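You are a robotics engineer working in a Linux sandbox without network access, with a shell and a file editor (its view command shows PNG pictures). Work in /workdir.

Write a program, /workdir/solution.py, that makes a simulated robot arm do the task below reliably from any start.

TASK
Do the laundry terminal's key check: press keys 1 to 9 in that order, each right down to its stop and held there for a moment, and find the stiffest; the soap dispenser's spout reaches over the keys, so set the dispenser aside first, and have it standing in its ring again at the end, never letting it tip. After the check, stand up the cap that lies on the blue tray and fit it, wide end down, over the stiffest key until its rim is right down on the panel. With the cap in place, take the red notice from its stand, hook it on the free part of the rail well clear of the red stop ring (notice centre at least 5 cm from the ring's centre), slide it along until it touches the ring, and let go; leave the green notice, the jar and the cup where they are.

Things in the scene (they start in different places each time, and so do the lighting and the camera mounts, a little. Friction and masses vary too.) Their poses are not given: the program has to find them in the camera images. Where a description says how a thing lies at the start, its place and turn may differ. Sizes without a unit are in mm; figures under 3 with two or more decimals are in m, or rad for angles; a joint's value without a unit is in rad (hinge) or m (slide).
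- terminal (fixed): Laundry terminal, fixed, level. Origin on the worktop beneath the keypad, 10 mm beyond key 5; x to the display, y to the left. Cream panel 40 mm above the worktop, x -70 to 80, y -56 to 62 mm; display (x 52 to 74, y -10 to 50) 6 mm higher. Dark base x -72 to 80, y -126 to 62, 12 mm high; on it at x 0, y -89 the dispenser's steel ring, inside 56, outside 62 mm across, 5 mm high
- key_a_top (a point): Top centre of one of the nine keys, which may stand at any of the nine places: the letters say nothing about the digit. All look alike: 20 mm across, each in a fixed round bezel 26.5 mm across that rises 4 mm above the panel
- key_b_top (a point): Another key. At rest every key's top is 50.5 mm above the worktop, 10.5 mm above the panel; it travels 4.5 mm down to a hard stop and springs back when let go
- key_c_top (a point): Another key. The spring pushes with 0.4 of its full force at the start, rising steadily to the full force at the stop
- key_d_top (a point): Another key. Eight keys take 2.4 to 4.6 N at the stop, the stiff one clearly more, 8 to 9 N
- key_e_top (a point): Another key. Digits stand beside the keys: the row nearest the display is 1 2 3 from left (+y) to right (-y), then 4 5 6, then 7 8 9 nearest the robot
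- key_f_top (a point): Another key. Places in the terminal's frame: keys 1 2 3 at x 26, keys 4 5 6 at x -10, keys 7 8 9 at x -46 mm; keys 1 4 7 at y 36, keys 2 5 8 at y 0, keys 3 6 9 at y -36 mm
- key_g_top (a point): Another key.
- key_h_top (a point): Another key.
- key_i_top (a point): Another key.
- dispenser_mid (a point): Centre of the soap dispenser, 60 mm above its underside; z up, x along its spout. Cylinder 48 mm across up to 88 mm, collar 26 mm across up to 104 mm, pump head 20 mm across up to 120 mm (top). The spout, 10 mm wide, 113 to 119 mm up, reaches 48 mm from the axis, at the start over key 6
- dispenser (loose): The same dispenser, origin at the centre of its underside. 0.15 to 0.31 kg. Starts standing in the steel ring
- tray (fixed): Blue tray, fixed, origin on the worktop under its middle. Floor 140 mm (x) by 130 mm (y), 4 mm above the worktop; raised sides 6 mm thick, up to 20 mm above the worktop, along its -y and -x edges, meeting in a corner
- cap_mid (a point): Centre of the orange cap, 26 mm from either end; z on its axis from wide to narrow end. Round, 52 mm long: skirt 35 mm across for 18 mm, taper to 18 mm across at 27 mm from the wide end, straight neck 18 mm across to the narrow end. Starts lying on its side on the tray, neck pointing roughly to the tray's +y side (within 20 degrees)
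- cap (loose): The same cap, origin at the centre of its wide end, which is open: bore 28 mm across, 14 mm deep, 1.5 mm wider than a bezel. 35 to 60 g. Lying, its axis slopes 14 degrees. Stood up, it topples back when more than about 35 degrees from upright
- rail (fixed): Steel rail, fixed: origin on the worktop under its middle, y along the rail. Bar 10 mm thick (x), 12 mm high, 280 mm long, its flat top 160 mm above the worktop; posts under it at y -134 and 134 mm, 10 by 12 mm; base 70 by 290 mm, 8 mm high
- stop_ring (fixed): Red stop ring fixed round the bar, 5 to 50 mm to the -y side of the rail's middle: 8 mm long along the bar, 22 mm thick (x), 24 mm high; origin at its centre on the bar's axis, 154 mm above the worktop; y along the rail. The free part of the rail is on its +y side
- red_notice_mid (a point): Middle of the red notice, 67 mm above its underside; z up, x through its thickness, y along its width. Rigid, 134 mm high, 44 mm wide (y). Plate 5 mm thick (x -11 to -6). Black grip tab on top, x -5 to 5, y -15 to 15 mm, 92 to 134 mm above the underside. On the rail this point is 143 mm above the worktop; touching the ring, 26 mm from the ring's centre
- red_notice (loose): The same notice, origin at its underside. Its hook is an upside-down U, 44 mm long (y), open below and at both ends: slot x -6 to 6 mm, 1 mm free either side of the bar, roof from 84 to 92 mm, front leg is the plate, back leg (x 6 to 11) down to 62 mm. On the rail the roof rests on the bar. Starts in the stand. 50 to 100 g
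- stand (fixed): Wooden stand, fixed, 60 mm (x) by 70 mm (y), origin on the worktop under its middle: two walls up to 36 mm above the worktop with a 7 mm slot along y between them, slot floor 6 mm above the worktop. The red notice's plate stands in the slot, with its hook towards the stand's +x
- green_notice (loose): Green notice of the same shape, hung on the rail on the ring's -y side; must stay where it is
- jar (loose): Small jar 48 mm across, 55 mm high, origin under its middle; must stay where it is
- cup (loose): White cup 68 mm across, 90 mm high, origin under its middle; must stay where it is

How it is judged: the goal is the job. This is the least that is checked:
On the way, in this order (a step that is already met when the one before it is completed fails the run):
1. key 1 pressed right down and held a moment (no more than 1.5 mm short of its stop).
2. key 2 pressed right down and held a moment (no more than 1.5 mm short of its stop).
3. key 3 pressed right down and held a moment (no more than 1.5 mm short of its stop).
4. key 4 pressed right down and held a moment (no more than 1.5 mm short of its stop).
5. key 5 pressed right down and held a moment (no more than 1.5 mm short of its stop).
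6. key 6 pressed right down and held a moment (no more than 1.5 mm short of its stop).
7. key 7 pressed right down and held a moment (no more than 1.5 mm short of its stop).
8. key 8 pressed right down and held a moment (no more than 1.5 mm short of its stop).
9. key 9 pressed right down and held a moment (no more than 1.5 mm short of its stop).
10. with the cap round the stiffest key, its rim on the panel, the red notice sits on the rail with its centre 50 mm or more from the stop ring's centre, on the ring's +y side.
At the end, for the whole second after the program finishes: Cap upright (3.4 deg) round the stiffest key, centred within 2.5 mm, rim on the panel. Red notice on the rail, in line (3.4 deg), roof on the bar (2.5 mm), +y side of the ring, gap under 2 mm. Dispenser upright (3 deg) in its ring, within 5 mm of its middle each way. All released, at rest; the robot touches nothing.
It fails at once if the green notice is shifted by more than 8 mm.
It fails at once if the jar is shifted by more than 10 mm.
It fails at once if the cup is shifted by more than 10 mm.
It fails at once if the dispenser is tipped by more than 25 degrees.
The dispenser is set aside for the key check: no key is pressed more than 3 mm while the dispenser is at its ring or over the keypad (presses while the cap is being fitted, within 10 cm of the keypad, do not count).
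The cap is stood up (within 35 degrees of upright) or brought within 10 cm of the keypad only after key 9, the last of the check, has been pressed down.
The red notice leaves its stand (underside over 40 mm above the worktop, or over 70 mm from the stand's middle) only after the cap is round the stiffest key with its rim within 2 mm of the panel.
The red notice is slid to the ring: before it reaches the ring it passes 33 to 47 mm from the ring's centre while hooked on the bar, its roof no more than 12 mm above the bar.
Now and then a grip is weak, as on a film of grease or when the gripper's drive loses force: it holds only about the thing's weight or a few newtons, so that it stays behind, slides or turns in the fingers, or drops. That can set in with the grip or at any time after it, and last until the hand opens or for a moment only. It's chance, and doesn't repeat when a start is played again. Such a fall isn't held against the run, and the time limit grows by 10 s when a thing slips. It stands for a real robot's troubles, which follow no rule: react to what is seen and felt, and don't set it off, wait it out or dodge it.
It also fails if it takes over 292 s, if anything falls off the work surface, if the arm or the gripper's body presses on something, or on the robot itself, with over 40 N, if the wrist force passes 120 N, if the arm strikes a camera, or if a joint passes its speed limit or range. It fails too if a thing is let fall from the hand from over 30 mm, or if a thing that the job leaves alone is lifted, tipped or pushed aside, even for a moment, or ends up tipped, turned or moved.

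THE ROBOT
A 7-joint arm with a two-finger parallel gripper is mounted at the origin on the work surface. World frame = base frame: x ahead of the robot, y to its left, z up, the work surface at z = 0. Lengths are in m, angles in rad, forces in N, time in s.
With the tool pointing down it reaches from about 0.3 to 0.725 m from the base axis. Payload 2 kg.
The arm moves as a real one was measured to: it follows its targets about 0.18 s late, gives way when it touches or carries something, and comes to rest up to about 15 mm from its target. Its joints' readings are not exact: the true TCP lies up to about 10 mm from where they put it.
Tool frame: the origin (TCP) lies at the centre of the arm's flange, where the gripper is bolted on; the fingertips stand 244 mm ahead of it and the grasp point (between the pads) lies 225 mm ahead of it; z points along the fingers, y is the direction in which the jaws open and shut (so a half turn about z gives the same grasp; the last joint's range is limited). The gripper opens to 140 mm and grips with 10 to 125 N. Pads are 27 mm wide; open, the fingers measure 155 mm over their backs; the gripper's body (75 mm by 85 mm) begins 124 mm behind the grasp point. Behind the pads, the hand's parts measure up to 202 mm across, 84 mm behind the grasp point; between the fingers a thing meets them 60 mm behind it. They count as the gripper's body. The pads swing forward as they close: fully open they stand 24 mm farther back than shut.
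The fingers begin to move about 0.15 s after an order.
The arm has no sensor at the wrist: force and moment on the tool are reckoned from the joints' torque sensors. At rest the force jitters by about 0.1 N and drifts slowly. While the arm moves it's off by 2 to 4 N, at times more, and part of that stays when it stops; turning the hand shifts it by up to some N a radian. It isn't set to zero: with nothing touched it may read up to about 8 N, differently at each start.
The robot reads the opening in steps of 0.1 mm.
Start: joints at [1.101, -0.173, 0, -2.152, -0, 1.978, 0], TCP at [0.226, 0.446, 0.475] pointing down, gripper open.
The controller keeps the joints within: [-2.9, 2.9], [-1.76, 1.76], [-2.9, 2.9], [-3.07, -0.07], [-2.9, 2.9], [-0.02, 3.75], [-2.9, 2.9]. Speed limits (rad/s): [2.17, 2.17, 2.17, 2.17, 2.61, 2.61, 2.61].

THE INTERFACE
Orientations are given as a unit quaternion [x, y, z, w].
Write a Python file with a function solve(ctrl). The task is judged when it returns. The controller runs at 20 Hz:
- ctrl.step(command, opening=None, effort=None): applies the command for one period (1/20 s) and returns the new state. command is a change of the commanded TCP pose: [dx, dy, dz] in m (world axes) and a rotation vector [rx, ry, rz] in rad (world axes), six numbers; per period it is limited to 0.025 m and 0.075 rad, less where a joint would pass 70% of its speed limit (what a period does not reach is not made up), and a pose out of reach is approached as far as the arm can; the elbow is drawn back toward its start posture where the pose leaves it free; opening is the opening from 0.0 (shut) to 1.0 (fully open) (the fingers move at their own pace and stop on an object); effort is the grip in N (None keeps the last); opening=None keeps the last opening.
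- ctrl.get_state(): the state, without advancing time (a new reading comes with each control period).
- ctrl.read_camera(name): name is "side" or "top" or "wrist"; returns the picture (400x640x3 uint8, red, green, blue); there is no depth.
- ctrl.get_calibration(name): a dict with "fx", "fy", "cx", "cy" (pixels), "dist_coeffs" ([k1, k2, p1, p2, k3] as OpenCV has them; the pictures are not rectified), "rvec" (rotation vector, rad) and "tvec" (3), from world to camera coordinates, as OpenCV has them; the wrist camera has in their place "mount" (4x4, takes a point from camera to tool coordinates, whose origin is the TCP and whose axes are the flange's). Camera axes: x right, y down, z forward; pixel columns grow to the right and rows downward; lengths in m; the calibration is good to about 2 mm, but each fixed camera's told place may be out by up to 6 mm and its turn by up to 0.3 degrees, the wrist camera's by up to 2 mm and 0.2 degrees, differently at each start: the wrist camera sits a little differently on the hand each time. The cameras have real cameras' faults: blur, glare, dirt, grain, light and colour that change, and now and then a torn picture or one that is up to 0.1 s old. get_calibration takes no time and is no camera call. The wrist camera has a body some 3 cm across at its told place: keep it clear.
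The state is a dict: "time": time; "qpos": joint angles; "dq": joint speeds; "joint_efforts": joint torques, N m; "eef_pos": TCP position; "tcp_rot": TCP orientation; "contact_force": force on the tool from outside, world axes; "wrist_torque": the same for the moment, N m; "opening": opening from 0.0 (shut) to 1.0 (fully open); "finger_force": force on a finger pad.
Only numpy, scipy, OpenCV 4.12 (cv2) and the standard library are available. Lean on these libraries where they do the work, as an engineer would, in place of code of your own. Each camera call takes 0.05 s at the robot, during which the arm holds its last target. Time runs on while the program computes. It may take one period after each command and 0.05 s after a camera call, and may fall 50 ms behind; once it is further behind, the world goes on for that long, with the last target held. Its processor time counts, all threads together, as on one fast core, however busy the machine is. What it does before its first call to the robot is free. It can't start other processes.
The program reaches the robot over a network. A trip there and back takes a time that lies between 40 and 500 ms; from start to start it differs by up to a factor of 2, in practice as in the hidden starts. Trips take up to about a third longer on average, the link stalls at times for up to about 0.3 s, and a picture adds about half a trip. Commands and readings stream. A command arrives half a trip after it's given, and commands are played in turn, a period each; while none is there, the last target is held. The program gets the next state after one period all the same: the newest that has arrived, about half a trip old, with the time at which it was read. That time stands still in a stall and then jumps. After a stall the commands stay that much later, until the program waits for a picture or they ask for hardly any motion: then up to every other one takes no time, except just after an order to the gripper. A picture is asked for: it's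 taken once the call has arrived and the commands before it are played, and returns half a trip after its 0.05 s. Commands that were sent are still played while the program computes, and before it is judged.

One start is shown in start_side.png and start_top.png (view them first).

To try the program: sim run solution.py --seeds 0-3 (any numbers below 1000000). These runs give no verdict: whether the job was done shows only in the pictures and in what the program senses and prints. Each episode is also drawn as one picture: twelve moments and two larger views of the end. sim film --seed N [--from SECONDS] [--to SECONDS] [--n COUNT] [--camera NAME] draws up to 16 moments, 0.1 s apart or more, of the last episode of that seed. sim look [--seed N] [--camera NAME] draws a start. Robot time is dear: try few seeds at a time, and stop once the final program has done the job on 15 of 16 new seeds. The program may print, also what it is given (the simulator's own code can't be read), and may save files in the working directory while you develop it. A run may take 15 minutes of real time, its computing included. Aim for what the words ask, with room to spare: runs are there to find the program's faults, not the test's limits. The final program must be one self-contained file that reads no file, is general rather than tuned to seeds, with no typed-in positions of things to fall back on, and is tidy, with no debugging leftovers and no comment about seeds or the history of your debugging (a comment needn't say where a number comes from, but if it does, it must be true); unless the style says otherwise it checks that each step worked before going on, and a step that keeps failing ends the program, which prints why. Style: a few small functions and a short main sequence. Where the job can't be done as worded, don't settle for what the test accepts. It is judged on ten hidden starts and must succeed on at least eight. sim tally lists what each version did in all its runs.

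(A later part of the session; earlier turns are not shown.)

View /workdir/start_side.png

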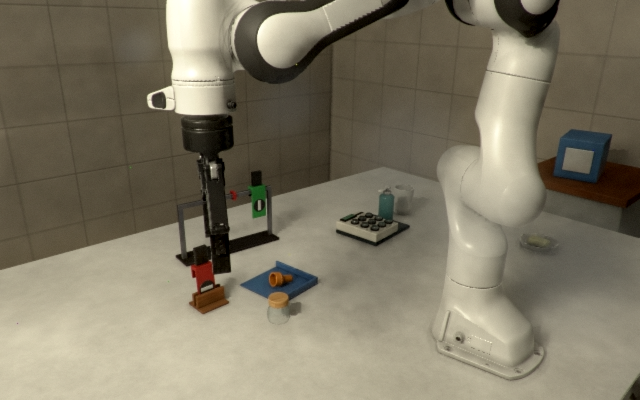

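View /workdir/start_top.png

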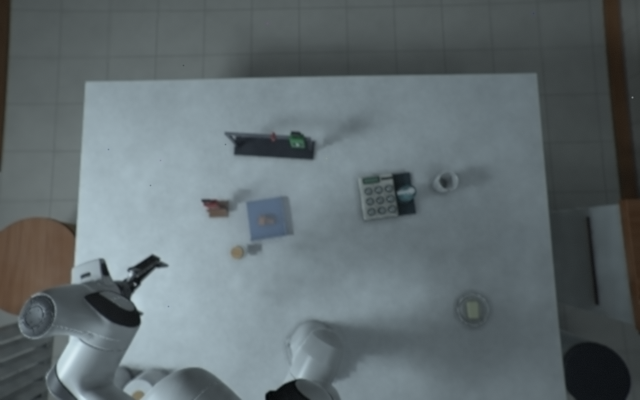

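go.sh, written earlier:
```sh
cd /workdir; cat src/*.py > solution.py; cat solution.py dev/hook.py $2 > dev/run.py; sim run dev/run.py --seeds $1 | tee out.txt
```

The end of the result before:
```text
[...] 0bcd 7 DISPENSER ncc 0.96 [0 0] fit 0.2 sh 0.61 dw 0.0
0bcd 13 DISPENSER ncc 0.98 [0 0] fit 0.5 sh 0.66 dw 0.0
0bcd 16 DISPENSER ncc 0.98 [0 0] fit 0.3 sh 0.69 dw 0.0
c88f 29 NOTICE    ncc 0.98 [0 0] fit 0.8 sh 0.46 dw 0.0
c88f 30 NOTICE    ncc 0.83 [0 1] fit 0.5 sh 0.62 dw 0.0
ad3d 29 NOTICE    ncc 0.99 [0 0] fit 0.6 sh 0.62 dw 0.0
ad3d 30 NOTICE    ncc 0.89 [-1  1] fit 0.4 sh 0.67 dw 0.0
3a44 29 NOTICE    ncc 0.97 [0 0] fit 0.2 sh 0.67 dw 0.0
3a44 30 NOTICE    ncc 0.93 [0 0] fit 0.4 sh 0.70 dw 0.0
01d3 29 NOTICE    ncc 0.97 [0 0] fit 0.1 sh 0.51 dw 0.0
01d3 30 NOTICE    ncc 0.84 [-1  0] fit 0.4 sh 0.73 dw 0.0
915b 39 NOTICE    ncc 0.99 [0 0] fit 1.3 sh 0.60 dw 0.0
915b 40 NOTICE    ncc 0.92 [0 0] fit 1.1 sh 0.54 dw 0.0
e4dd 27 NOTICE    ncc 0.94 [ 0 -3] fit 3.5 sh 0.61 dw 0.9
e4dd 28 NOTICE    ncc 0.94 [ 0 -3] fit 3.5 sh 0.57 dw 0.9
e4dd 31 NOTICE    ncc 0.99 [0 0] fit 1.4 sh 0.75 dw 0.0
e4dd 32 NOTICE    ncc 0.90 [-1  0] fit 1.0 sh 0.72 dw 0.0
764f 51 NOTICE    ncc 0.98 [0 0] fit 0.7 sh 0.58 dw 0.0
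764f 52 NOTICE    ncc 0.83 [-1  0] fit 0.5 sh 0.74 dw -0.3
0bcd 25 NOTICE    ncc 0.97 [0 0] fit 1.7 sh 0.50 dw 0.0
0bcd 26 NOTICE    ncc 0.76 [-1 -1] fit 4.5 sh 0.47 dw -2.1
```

```bash
cd /workdir; PYTHONPATH=dev python3 - <<'E'
from ed import sub
def cut(f,a,b,new):
    s=open(f).read();i=s.index(a);j=s.index(b,i);open(f,'w').write(s[:i]+new+s[j:])
cut('src/b_arm.py','    def touch','    def fingers','''    def touch(self, direction, distance, speed=0.016, soft=(), firmness=2.5):
        """Advance until the hand is held up; False if it covers the distance without meeting anything."""
        start, first_place, free_force = self.goal, place(self.pose), self.force
        track, met = deque(maxlen=6), False
        for lead in np.arange(0, distance + 25 * MM, speed * DT):
            self.tick(shift(lead * direction) @ start, (direction,) + soft)
            gone = direction @ (place(self.pose) - first_place)
            track.append(np.array([self.state["time"], gone]))
            elapsed, moved = track[-1] - track[0]
            lag = direction @ (place(self.past_goals[0]) - place(start)) - gone
            stalled = elapsed > 3 * DT and moved < .4 * speed * elapsed and lag > 4 * MM
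            resistance = direction @ (free_force - self.force)
            met = resistance > 9 or (stalled and (resistance > firmness or lag > 9 * MM + .4 * speed))
            if met or gone > distance:
                break
        self.give_way([direction])
        return met

''')
sub('src/b_arm.py',"self.holding = what, self.width","self.holding = Held(what, self.width, self.pose[2, 3])","self.holding[1]","self.holding.width","self.holding[0]","self.holding.what","         # name and width of the thing in the hand","","def joint_frames",'Held = namedtuple("Held", "what width height")         # a thing in the hand, as it was grasped\n\n\ndef joint_frames',"posture\n\n\nHeld","posture\nHeld")
sub('src/a_base.py',"import deque","import deque, namedtuple")
sub('src/f_common.py',"arm.touch(-Z, arm.pose[2, 3], speed=.025)","arm.touch(-Z, arm.pose[2, 3] - was_holding.height + 1 * MM, speed=.02)")
cut('src/f_common.py','def set_down','class Grip','''def set_down(arm, distance):
    """Lower a thing until it rests. A weak grip feels no landing, hence the limit on the distance."""
    arm.settle(2 * MM)
    return arm.touch(-Z, distance)


''')
cut('src/f_common.py','        """Whether the pads','    def lift','''        """Whether the fingers feel as they did, and the thing is where it was in the wrist picture."""
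        arm = self.arm
        for _ in range(2):
            seen = self.tint(look(arm).picture[self.patch])
            _, best, _, at = cv2.minMaxLoc(cv2.matchTemplate(seen, self.looks, cv2.TM_CCOEFF_NORMED))
            if best > .5 and np.linalg.norm(np.subtract(at, 12)) < 1.5:
                return arm.state["finger_force"] > self.effort / 2 and abs(arm.width - arm.holding.width) < .7 * MM
        return False

''')
sub('src/g_disp.py','set_down(arm, "dispenser", 35 * MM)','set_down(arm, grip.pose[2, 3] - site.ground(place(grip.pose))[2] + 4 * MM)')
sub('src/i_cap.py','set_down(arm, "cap", ','set_down(arm, ','    set_down(arm, "hand", 35 * MM)\n','    if not set_down(arm, 40 * MM):\n        raise StepFailed("the fingers did not meet the worktop")\n','    set_down(arm, 22 * MM)\n','    if not set_down(arm, 22 * MM):\n        raise StepFailed("the cap did not meet the panel")\n')
cut('src/j_notice.py','def carry_to_rail','def slide_notice','''def carry_to_rail(arm, site, grip):
    """Hold the notice before the bar, so high that the back leg clears it even after some slip."""
    grip.lift(18 * MM)
    before_bar, ahead = on_rail(site, HOOK_DISTANCE, -6 * MM, 56 * MM) @ TAB_GRASP, site.stop_ring[:3, 0]
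    lifted = at_height(arm.goal, before_bar[2, 3])
    in_front = shift(-ahead * max(0, rail_offset(site, lifted)[0] + .06)) @ lifted
    arm.move(lifted, in_front, shift(-25 * MM * ahead) @ before_bar, before_bar, guard=12)


def is_hooked(arm, ahead):
    """A hooked notice cannot be drawn away from the bar."""
    arm.move(shift(3 * MM * Z) @ arm.goal, soft=(ahead,))
    arm.wait(.4, (ahead,))
    hooked = arm.touch(-ahead, 9 * MM)
    if hooked:
        arm.touch(-Z, 8 * MM, soft=(ahead,))
    return hooked


def hook_notice(arm, site, grip):
    """Bring the plate up against the bar and lower it along the bar's face."""
    start, ahead = arm.goal, site.stop_ring[:3, 0]
    site.notice = on_rail(site, HOOK_DISTANCE)
    for _ in range(TRIES):
        arm.settle(3 * MM, patience=1)
        arm.touch(ahead, 13 * MM, firmness=1.5)
        arm.wait(.3, (ahead,))
        landed = arm.touch(-Z, rail_offset(site, grip.pose)[2] + 11 * MM, speed=.024, soft=(ahead,))
        across, _, up = rail_offset(site, grip.pose)
        if landed and ((abs(across) < 4 * MM and abs(up) < 6 * MM) or is_hooked(arm, ahead)):
            arm.wait(.8, ANY_WAY)
            return
        arm.move(shift(-4 * MM * ahead) @ arm.goal)
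        arm.move(at_height(arm.goal, start[2, 3]), start)
    raise GiveUp("the red notice's hook does not go over the bar")


''')
sub('src/j_notice.py',"way + 8 * MM","way + 5 * MM","    site.notice = on_rail(site, max(RING_DISTANCE, rail_offset(site, grip.pose)[1]))\n","","NOTICE, [site.notice], .01, FLAT)","NOTICE, guesses, .015, FLAT)","    site.notice = locate(arm, \"red notice\", NOTICE, guesses","    guesses = [on_rail(site, distance) for distance in np.linspace(RING_DISTANCE, HOOK_DISTANCE, 3)]\n    site.notice = locate(arm, \"red notice\", NOTICE, guesses")
E
(cat dev/fault.py; cat <<'E'
_arm_fault('slide_notice',[1],25,60,.006);_arm_fault('carry_to_rail',[1],50,2,.004)
def cap_key(*a):pass
def move_dispenser(*a):pass
def check_keys(*a):return 0
E
) > dev/f1.py
bash dev/go.sh 11,12 dev/f1.py
```

```text
seed 11: ran (55.73 s, 3.82 s of it while the program computed)
  peaks (forces smoothed over 0.04 s; joint_speed as a share of its limit): {'wrist_N': 7.05, 'joint_speed': 0.34}
  printed:
    key 1 is the stiffest
    FAULT 25.0083 [0.45 0.35 0.25]
      . hook_notice [-4.39 74.96 30.18]
    FAULT 34.8083 [0.68 0.18 0.23]
    hang_notice: the red notice slipped out of the fingers
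      . slide_notice (True, array([-1.89, 27.72,  0.24]))
      . gap_to_ring (0.12, array([-1.35, 26.22, -0.  ]))
    done
    LOG 0bcd survey_terminal 1-9 survey_rail 9-14 hook_notice 26-34 slide_notice 34-38 slide_notice 46-51
seed 12: ran (72.91 s, 3.96 s of it while the program computed)
  peaks (forces smoothed over 0.04 s; joint_speed as a share of its limit): {'wrist_N': 7.34, 'joint_speed': 0.47}
  printed:
    key 1 is the stiffest
    FAULT 22.975 [0.46 0.32 0.26]
      . hook_notice [ 0.43 76.3  24.04]
    FAULT 33.925 [0.7  0.19 0.23]
    hang_notice: the red notice slipped out of the fingers
      . slide_notice (False, array([ 1.98, 20.53,  1.78]))
      . gap_to_ring (0.75, array([ 0.85, 27.1 ,  0.  ]))
    hang_notice: the red notice does not touch the ring
      . slide_notice (True, array([ 4.87, 25.69, -0.11]))
      . gap_to_ring (-0.04, array([ 0.7 , 26.31,  0.  ]))
    done
    LOG 290b survey_terminal 1-8 survey_rail 8-12 hook_notice 24-33 slide_notice 33-37 slide_notice 47-52 slide_notice 65-68
seed 11 drawn, picture: /workdir/pics/film_22_11.png
seed 12 drawn, picture: /workdir/pics/film_22_12.png
2 run
```

```bash
cd /workdir; python3 dev/show.py 290b 40 72 >/dev/null; awk 'length>120{print FILENAME": "FNR": "length}' src/*.py; sed -n 78,265p solution.py
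```

View /workdir/m2.png

```text
src/f_common.py: 38: 121
    moved[:3, 3] = pose[:3, 3] + step[:3]
    return moved


# ---------------------------------------------------------------- arm

GRASP_POINT = shift(0.225 * Z)
FLANGE = np.linalg.inv(GRASP_POINT)
FINGERTIP = 19 * MM
FULL_OPENING = 140 * MM
# Link length, offset and twist (in quarter turns), modified Denavit-Hartenberg.
LINKS = [(0, .333, 0), (0, 0, -1), (0, .316, 1), (.0825, 0, 1),
         (-.0825, .384, -1), (0, 0, 1), (.088, .107, 1)]
LINK_POSES = [turn(n * np.pi / 2 * X) @ shift([a, 0, d]) for a, d, n in LINKS]
# The arm acts as springs at the joints and the flange, working against joint friction.
JOINT_SPRINGS = np.diag([40., 30, 50, 25, 35, 25, 10])
FLANGE_SPRINGS = np.diag([400.] * 3 + [15.] * 3)
FRICTION = np.array([.6, 1., .55, 1.1, .8, .39, .47])
FRICTION_BIAS = np.array([0, -.4, 0, -.1, 0, .04, -.14])
ELBOW_PULL = np.array([0, 0, .034, 0, .034, 0, 0])      # per period, toward the start posture
Held = namedtuple("Held", "what width height")         # a thing in the hand, as it was grasped


def joint_frames(joints):
    frames = [np.eye(4)]
    for link, angle in zip(LINK_POSES, joints):
        frames.append(frames[-1] @ link @ turn(angle * Z))
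    return np.array(frames[1:])


def jacobian(frames, point):
    axes = frames[:, :3, 2]
    return np.hstack([np.cross(axes, point - frames[:, :3, 3]), axes]).T


class Arm:
    """Leads the hand along a goal pose, making up for the arm's friction and sag."""

    def __init__(self, ctrl):
        self.ctrl = ctrl
        self.forces = deque(maxlen=4)
        self.read(ctrl.get_state())
        self.goal = self.pose
        self.sent = self.pose @ FLANGE
        self.past_goals = deque([self.goal] * 8, maxlen=8)
        self.lean = np.zeros(7)     # share of its friction each joint is given, -1 to 1
        self.trim = np.zeros(6)     # summed pose error
        self.push = np.zeros(3)     # force to put on whatever the hand touches
        self.holding = None

    def read(self, state):
        self.state = state
        rotvec = Rotation.from_quat(state["tcp_rot"]).as_rotvec()
        self.pose = shift(state["eef_pos"]) @ turn(rotvec) @ GRASP_POINT
        self.width = state["opening"] * FULL_OPENING
        self.forces.append(state["contact_force"])
        self.force = np.mean(self.forces, axis=0)

    def tick(self, goal=None, soft=(), **gripper):
        """One period. Errors along the `soft` directions are not corrected."""
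        goal = self.goal if goal is None else goal
        advance = twist(self.goal, goal)
        self.goal = goal
        self.past_goals.append(goal)
        error = twist(self.pose, self.past_goals[0])
        for direction in soft:
            error[:3] -= direction * (direction @ error[:3])
        if len(soft) > 1:
            error[3:] = 0
        under_way = twist(self.past_goals[0], goal)
        error[:3] -= under_way[:3] * (under_way[:3] @ error[:3]) / (under_way[:3] @ under_way[:3] + MM ** 2)
        error /= 1 + np.sum((under_way / np.repeat([.02, .06], 3)) ** 2)
        error[3:] -= np.clip(error[3:], -.004, .004)
        self.trim = np.clip(self.trim + 1.1 * DT * error, *np.outer([-1, 1], np.repeat([.02, .06], 3)))

        frames = joint_frames(self.state["qpos"])
        at_flange, at_hand = jacobian(frames, place(frames[-1])), jacobian(frames, place(self.pose))
        elbow_drift = -ELBOW_PULL * self.state["qpos"]
        wanted = elbow_drift + np.linalg.pinv(at_hand) @ (advance + 2.2 * DT * error - at_hand @ elbow_drift)
        self.lean = np.clip(self.lean + np.clip(wanted / 1e-3, -.7, .7), -1, 1)
        torque = FRICTION_BIAS + FRICTION * self.lean + at_hand[:3].T @ self.push
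        springs = JOINT_SPRINGS + at_flange.T @ FLANGE_SPRINGS @ at_flange
        target = nudged(goal, self.trim + at_hand @ np.linalg.solve(springs, torque))

        step = twist(self.sent, target @ FLANGE)
        step /= max(1, np.linalg.norm(step[:3]) / .024, np.linalg.norm(step[3:]) / .072,
                    np.abs(np.linalg.pinv(at_flange) @ step).max() / .068)
        self.sent = nudged(self.sent, step)
        self.read(self.ctrl.step(step, **gripper))
        if self.holding and self.width < 0.6 * self.holding.width:
            what, self.holding = self.holding.what, None
            raise StepFailed(f"the {what} slipped out of the fingers")

    def wait(self, seconds, soft=()):
        for _ in range(round(seconds / DT)):
            self.tick(soft=soft)

    def move(self, *goals, speed=0.3, soft=(), guard=25):
        """Pass through the goals in turn, rounding the corners; stop if the force changes by `guard`."""
        free_force = self.force
        origin, legs, starts, lengths, time = self.goal, [], [], [], 0
        for before, after in zip((origin,) + goals, goals):
            leg = twist(before, after)
            distance, angle = np.linalg.norm(leg[:3]), np.linalg.norm(leg[3:])
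            if distance + angle < 1e-6:
                continue
            length = max(1.6 * distance / speed, 1.25 * angle, 3.2 * distance ** .5, 1.2 * angle ** .5, DT)
            time -= 0.25 * min(length, lengths[-1]) if lengths else 0
            legs.append(leg), starts.append(time), lengths.append(length)
            time += length
        for now in np.arange(DT, time + DT, DT):
            pose = origin
            for leg, share in zip(legs, np.clip((now - np.array(starts)) / lengths, 0, 1)):
                pose = nudged(pose, leg * share ** 2 * (3 - 2 * share))
            self.tick(pose, soft)
            if np.linalg.norm(self.force - free_force) > guard:
                self.give_way()
                raise StepFailed("the hand ran into something")

    def settle(self, tolerance=1 * MM, patience=2.0):
        """Wait until the hand is still and at its goal."""
        recent = deque(maxlen=4)
        for _ in range(round(patience / DT)):
            self.tick()
            recent.append(place(self.goal) - place(self.pose))
            if (len(recent) == 4 and np.linalg.norm(recent[-1]) < tolerance
                    and np.linalg.norm(recent[-1] - recent[0]) < min(tolerance, 1 * MM) / 2):
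                return

    def give_way(self, directions=ANY_WAY):
        """Stop straining: along these directions, take the hand's place for its goal."""
        for direction in directions:
            self.goal = shift(direction * (direction @ (place(self.pose) - place(self.goal)))) @ self.goal
        self.past_goals.extend([self.goal] * self.past_goals.maxlen)

    def touch(self, direction, distance, speed=0.016, soft=(), firmness=2.5):
        """Advance until the hand is held up; False if it covers the distance without meeting anything."""
        start, first_place, free_force = self.goal, place(self.pose), self.force
        track, met = deque(maxlen=6), False
        for lead in np.arange(0, distance + 25 * MM, speed * DT):
            self.tick(shift(lead * direction) @ start, (direction,) + soft)
            gone = direction @ (place(self.pose) - first_place)
            track.append(np.array([self.state["time"], gone]))
            elapsed, moved = track[-1] - track[0]
            lag = direction @ (place(self.past_goals[0]) - place(start)) - gone
            stalled = elapsed > 3 * DT and moved < .4 * speed * elapsed and lag > 4 * MM
            resistance = direction @ (free_force - self.force)
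            met = resistance > 9 or (stalled and (resistance > firmness or lag > 9 * MM + .4 * speed))
            if met or gone > distance:
                break
        self.give_way([direction])
        return met

    def fingers(self, width, effort=40):
        """Open or close the fingers and wait until they stop."""
        self.holding = None
        for between in np.linspace(self.width, width, int(abs(width - self.width) / (5 * MM)) + 2)[1:]:
            self.tick(soft=ANY_WAY, opening=between / FULL_OPENING, effort=effort)
        widths = deque(maxlen=4)
        for count in range(70):
            self.tick(soft=ANY_WAY)
            widths.append((self.state["time"], self.width))
            elapsed, moved = np.ptp(widths, axis=0)
            if abs(self.width - width) < 2 * MM or (count > 7 and elapsed > 2 * DT and moved < .25 * MM):
                return

    def grasp(self, what, width, effort):
        """Close on a thing. From here on, losing it raises StepFailed."""
        self.fingers(0, effort)
        self.give_way()
        if not -7 * MM < self.width - width < 3 * MM:
            raise StepFailed(f"the fingers closed to {self.width / MM:.0f} mm on the {what}")
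        self.holding = Held(what, self.width, self.pose[2, 3])


# ---------------------------------------------------------------- shapes
# A model is a list of convex parts (corner points, rough colour), the lowest first.

WORKTOP, CREAM, DARK, STEEL = (150, 150, 150), (160, 158, 148), (50, 52, 55), (105, 107, 110)
RED, GREEN, BLUE, TEAL = (140, 55, 55), (60, 110, 65), (60, 90, 125), (60, 100, 108)
ORANGE, WOOD, WHITE = (165, 105, 50), (105, 75, 52), (165, 165, 160)


def prism(outline, z, colour):
    """Sides and top of an upright solid; sizes in mm."""
    bottom, top = (np.c_[outline, np.full(len(outline), height)] * MM for height in z)
    return [(np.vstack([bottom, top]), 0.85 * np.array(colour)), (top, np.array(colour))]
```

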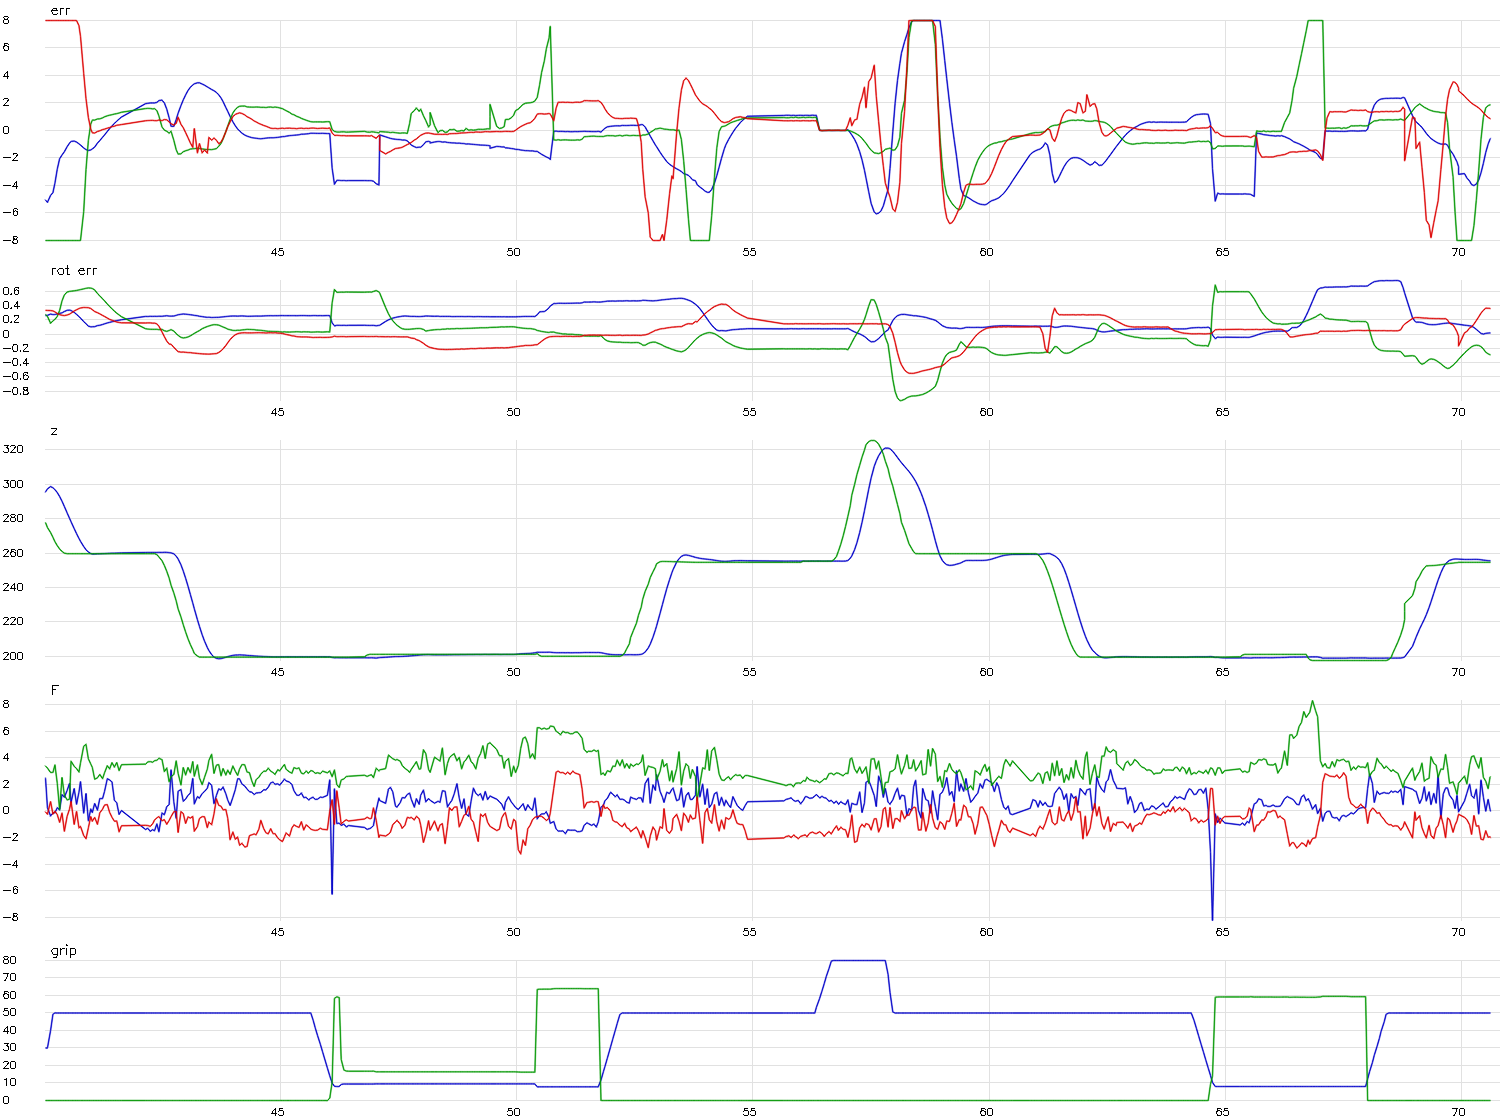

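```bash
cd /workdir; PYTHONPATH=dev python3 - <<'E'
from ed import sub
def cut(f,a,b,new):
    s=open(f).read();i=s.index(a);j=s.index(b,i);open(f,'w').write(s[:i]+new+s[j:])
cut('src/b_arm.py','    def tick','        self.sent = nudged','''    def error(self, soft):
        """The pose error worth correcting: none along the way or the `soft` directions, little at speed."""
        due = self.past_goals[0]
        error, under_way = twist(self.pose, due), twist(due, self.goal)
        for direction in soft:
            error[:3] -= direction * (direction @ error[:3])
        if len(soft) > 1:
            error[3:] = 0
        way = under_way[:3]
        error[:3] -= way * (way @ error[:3]) / (way @ way + MM ** 2)
        error /= 1 + np.sum((under_way / LARGE_TWIST) ** 2)
        error[3:] -= np.clip(error[3:], -.004, .004)
        return error

    def command(self, advance, error):
        """The step toward a target that lies beyond the goal by what friction and the push take up."""
        frames = joint_frames(self.state["qpos"])
        at_flange, at_hand = jacobian(frames, place(frames[-1])), jacobian(frames, place(self.pose))
        elbow_drift = -ELBOW_PULL * self.state["qpos"]
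        wanted = elbow_drift + np.linalg.pinv(at_hand) @ (advance + 2.2 * DT * error - at_hand @ elbow_drift)
        self.lean = np.clip(self.lean + np.clip(wanted / 1e-3, -.7, .7), -1, 1)
        self.trim = np.clip(self.trim + 1.1 * DT * error, -LARGE_TWIST, LARGE_TWIST)
        torque = FRICTION_BIAS + FRICTION * self.lean + at_hand[:3].T @ self.push
        springs = JOINT_SPRINGS + at_flange.T @ FLANGE_SPRINGS @ at_flange
        target = nudged(self.goal, self.trim + at_hand @ np.linalg.solve(springs, torque))
        step = twist(self.sent, target @ FLANGE)
        return step / max(1, np.linalg.norm(step[:3]) / .024, np.linalg.norm(step[3:]) / .072,
                          np.abs(np.linalg.pinv(at_flange) @ step).max() / .068)

    def tick(self, goal=None, soft=(), **gripper):
        """One control period."""
        before, self.goal = self.goal, self.goal if goal is None else goal
        self.past_goals.append(self.goal)
        step = self.command(twist(before, self.goal), self.error(soft))
''')
sub('src/b_arm.py',"Held =","LARGE_TWIST = np.repeat([.02, .06], 3)\nHeld =",'height")         #','height")          #',"            legs.append(leg), starts.append(time), lengths.append(length)\n","            legs.append(leg)\n            starts.append(time)\n            lengths.append(length)\n","maxlen=8)","maxlen=8)      # the readings trail the goal by this much")
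sub('src/c_models.py',"RED, GREEN, BLUE, TEAL = (140, 55, 55), (60, 110, 65),","RED, BLUE, TEAL = (140, 55, 55),")
sub('src/f_common.py',"for a, b in zip(way, way[1:]) for share","for a, b in zip(way, way[1:])\n                  for share",".21, .28)",".21, .25, .28)","arm.move(shift(70 * MM * Z) @ arm.goal, guard","arm.move(at_height(arm.goal, min(arm.goal[2, 3] + 70 * MM, .26)), guard")
sub('src/i_cap.py',"guard=8","guard=12")
E
cat > dev/plan.py <<'E'
from lib import *
cal,log,ims=pickle.load(open('data/p1.pkl','rb'))
def one(i):
    s=Site(View(cv2.imread('tops/%d.png'%i)[...,::-1],cal['top']),None)
    return np.linalg.norm(apply(s.rail,[0,.05,0])[:2]),apply(np.linalg.inv(s.rail),place(s.stand))[0],np.linalg.norm(place(s.terminal))
from multiprocessing import Pool
cv2.setNumThreads(1)
with Pool(4) as P: print(np.sort(P.map(one,range(36)),0).T.round(3))
E
OMP_NUM_THREADS=1 python3 dev/plan.py; python3 dev/dips.py 290b 0bcd 764f 915b e4dd
```

```text
[[ 0.582  0.627  0.632  0.632  0.633  0.638  0.649  0.665  0.665  0.665  0.676  0.678  0.679  0.68   0.686  0.687  0.688  0.689  0.69   0.69   0.693  0.693
   0.694  0.695  0.696  0.697  0.698  0.699  0.703  0.703  0.703  0.705  0.707  0.711  0.713  0.723]
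 [-0.3   -0.281 -0.278 -0.254 -0.251 -0.25  -0.241 -0.229 -0.224 -0.218 -0.206 -0.201 -0.198 -0.192 -0.19  -0.186 -0.178 -0.174 -0.166 -0.163 -0.161 -0.16
  -0.159 -0.152 -0.14  -0.138 -0.135 -0.134 -0.133 -0.128 -0.121 -0.11  -0.104 -0.101 -0.088 -0.018]
 [ 0.493  0.499  0.502  0.515  0.518  0.521  0.523  0.54   0.543  0.554  0.56   0.572  0.587  0.589  0.593  0.594  0.598  0.602  0.605  0.616  0.624  0.627
   0.628  0.629  0.636  0.636  0.64   0.64   0.643  0.655  0.659  0.664  0.668  0.671  0.685  0.69 ]]
290b [ 0.18 -0.42 -0.56 -2.43 -0.18  1.36 -1.64] [ 1.1   0.8   0.15 -0.56  0.06  2.26  0.  ]
0bcd [ 0.06 -0.49 -0.58 -2.48 -0.22  1.69 -1.57] [ 1.1   0.54  0.15 -1.18  0.05  2.25  0.  ]
764f [-1.91 -0.72 -0.77 -2.81 -0.34  1.61 -2.68] [ 1.1   0.75  0.6  -1.27  1.    2.64  2.29]
915b [-0.68 -0.62 -0.59 -2.69 -0.86  1.63 -2.09] [ 1.1   0.71  0.26 -0.94  0.17  2.61  2.54]
e4dd [-0.41 -0.67 -0.53 -2.76 -0.17  1.73 -2.4 ] [ 1.1   0.49  0.57 -1.28  0.26  2.57  0.72]
```

```bash
cd /workdir; cat src/*.py > solution.py; cat > dev/ends.py <<'E'
from util import *
import re,sys
F=re.findall(r'picture: (\S+)',open(sys.argv[1]).read());o=[]
for f in F:
    im=cv2.imread(f);a=cv2.resize(im[700:960,190:400],None,fx=1.7,fy=1.7,interpolation=2);b=cv2.resize(im[770:990,720:1080],(723,442),interpolation=2);x=np.hstack([a,b]);cv2.putText(x,f[-7:-4],(5,25),0,.8,(0,0,255),2);o.append(x)
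grid(o,2)
E
sim run solution.py --seeds 100-103 | tee r1.txt; python3 dev/ends.py r1.txt
```

View /workdir/m.png

```text
seed 100: ran (232.73 s, 4.05 s of it while the program computed)
  peaks (forces smoothed over 0.04 s; joint_speed as a share of its limit): {'wrist_N': 14.86, 'joint_speed': 0.64}
  printed:
    key forces above the softest's (N): [1.  1.3 1.5 1.8 1.8 0.4 2.5 4.8 0. ]
    key 8 is the stiffest
    move_dispenser: the dispenser was put 1 mm off and 5 mm high
    done
seed 101: ran (206.73 s, 4.14 s of it while the program computed)
  peaks (forces smoothed over 0.04 s; joint_speed as a share of its limit): {'wrist_N': 14.84, 'joint_speed': 0.65}
  printed:
    key forces above the softest's (N): [0.7 1.1 0.3 1.6 1.4 1.3 0.  5.  0.3]
    key 8 is the stiffest
    done
seed 102: ran (201.89 s, 4.17 s of it while the program computed)
  peaks (forces smoothed over 0.04 s; joint_speed as a share of its limit): {'wrist_N': 16.26, 'joint_speed': 0.66}
  printed:
    key forces above the softest's (N): [0.8 1.6 4.2 0.8 0.  0.9 0.6 1.3 0.6]
    key 3 is the stiffest
    done
seed 103: ran (229.35 s, 4.47 s of it while the program computed)
  peaks (forces smoothed over 0.04 s; joint_speed as a share of its limit): {'wrist_N': 14.53, 'joint_speed': 0.65}
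  printed:
    key forces above the softest's (N): [0.8 0.  1.3 0.5 0.9 0.9 1.7 4.6 1.1]
    key 8 is the stiffest
    cap_key: the grip on the cap does not hold
    cap_key: the grip on the cap does not hold
    done
seed 100 drawn, picture: /workdir/pics/film_26_100.png
seed 101 drawn, picture: /workdir/pics/film_26_101.png
seed 102 drawn, picture: /workdir/pics/film_26_102.png
seed 103 drawn, picture: /workdir/pics/film_26_103.png
4 run
```

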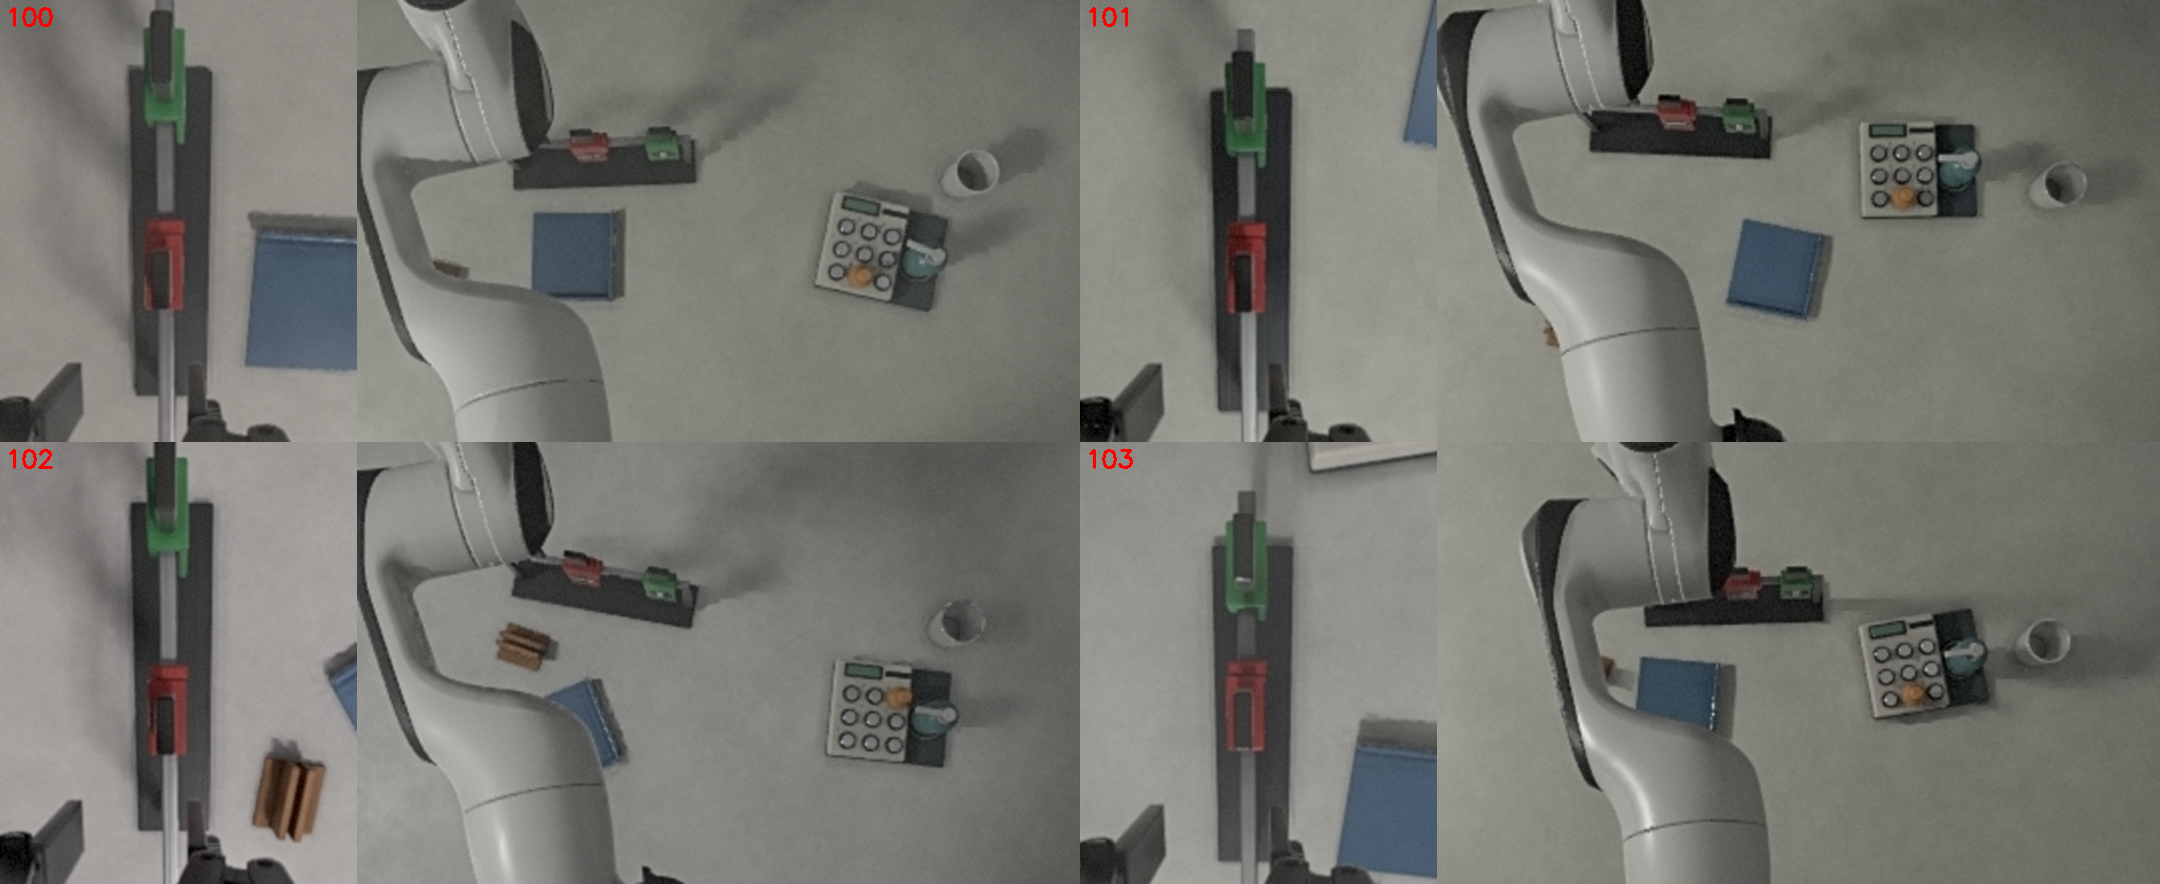

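```bash
cd /workdir; sim film --seed 100 --from 166 --to 181 --n 16 --camera wrist | tee o; cp $(awk '{print $2}' o) a.png; sim film --seed 103 --from 88 --to 163 --n 16 --camera wrist | tee o; cp $(awk '{print $2}' o) a2.png
```

View /workdir/a.png

View /workdir/a2.png

```text
picture: /workdir/pics/part_4_100.png
picture: /workdir/pics/part_5_103.png
```

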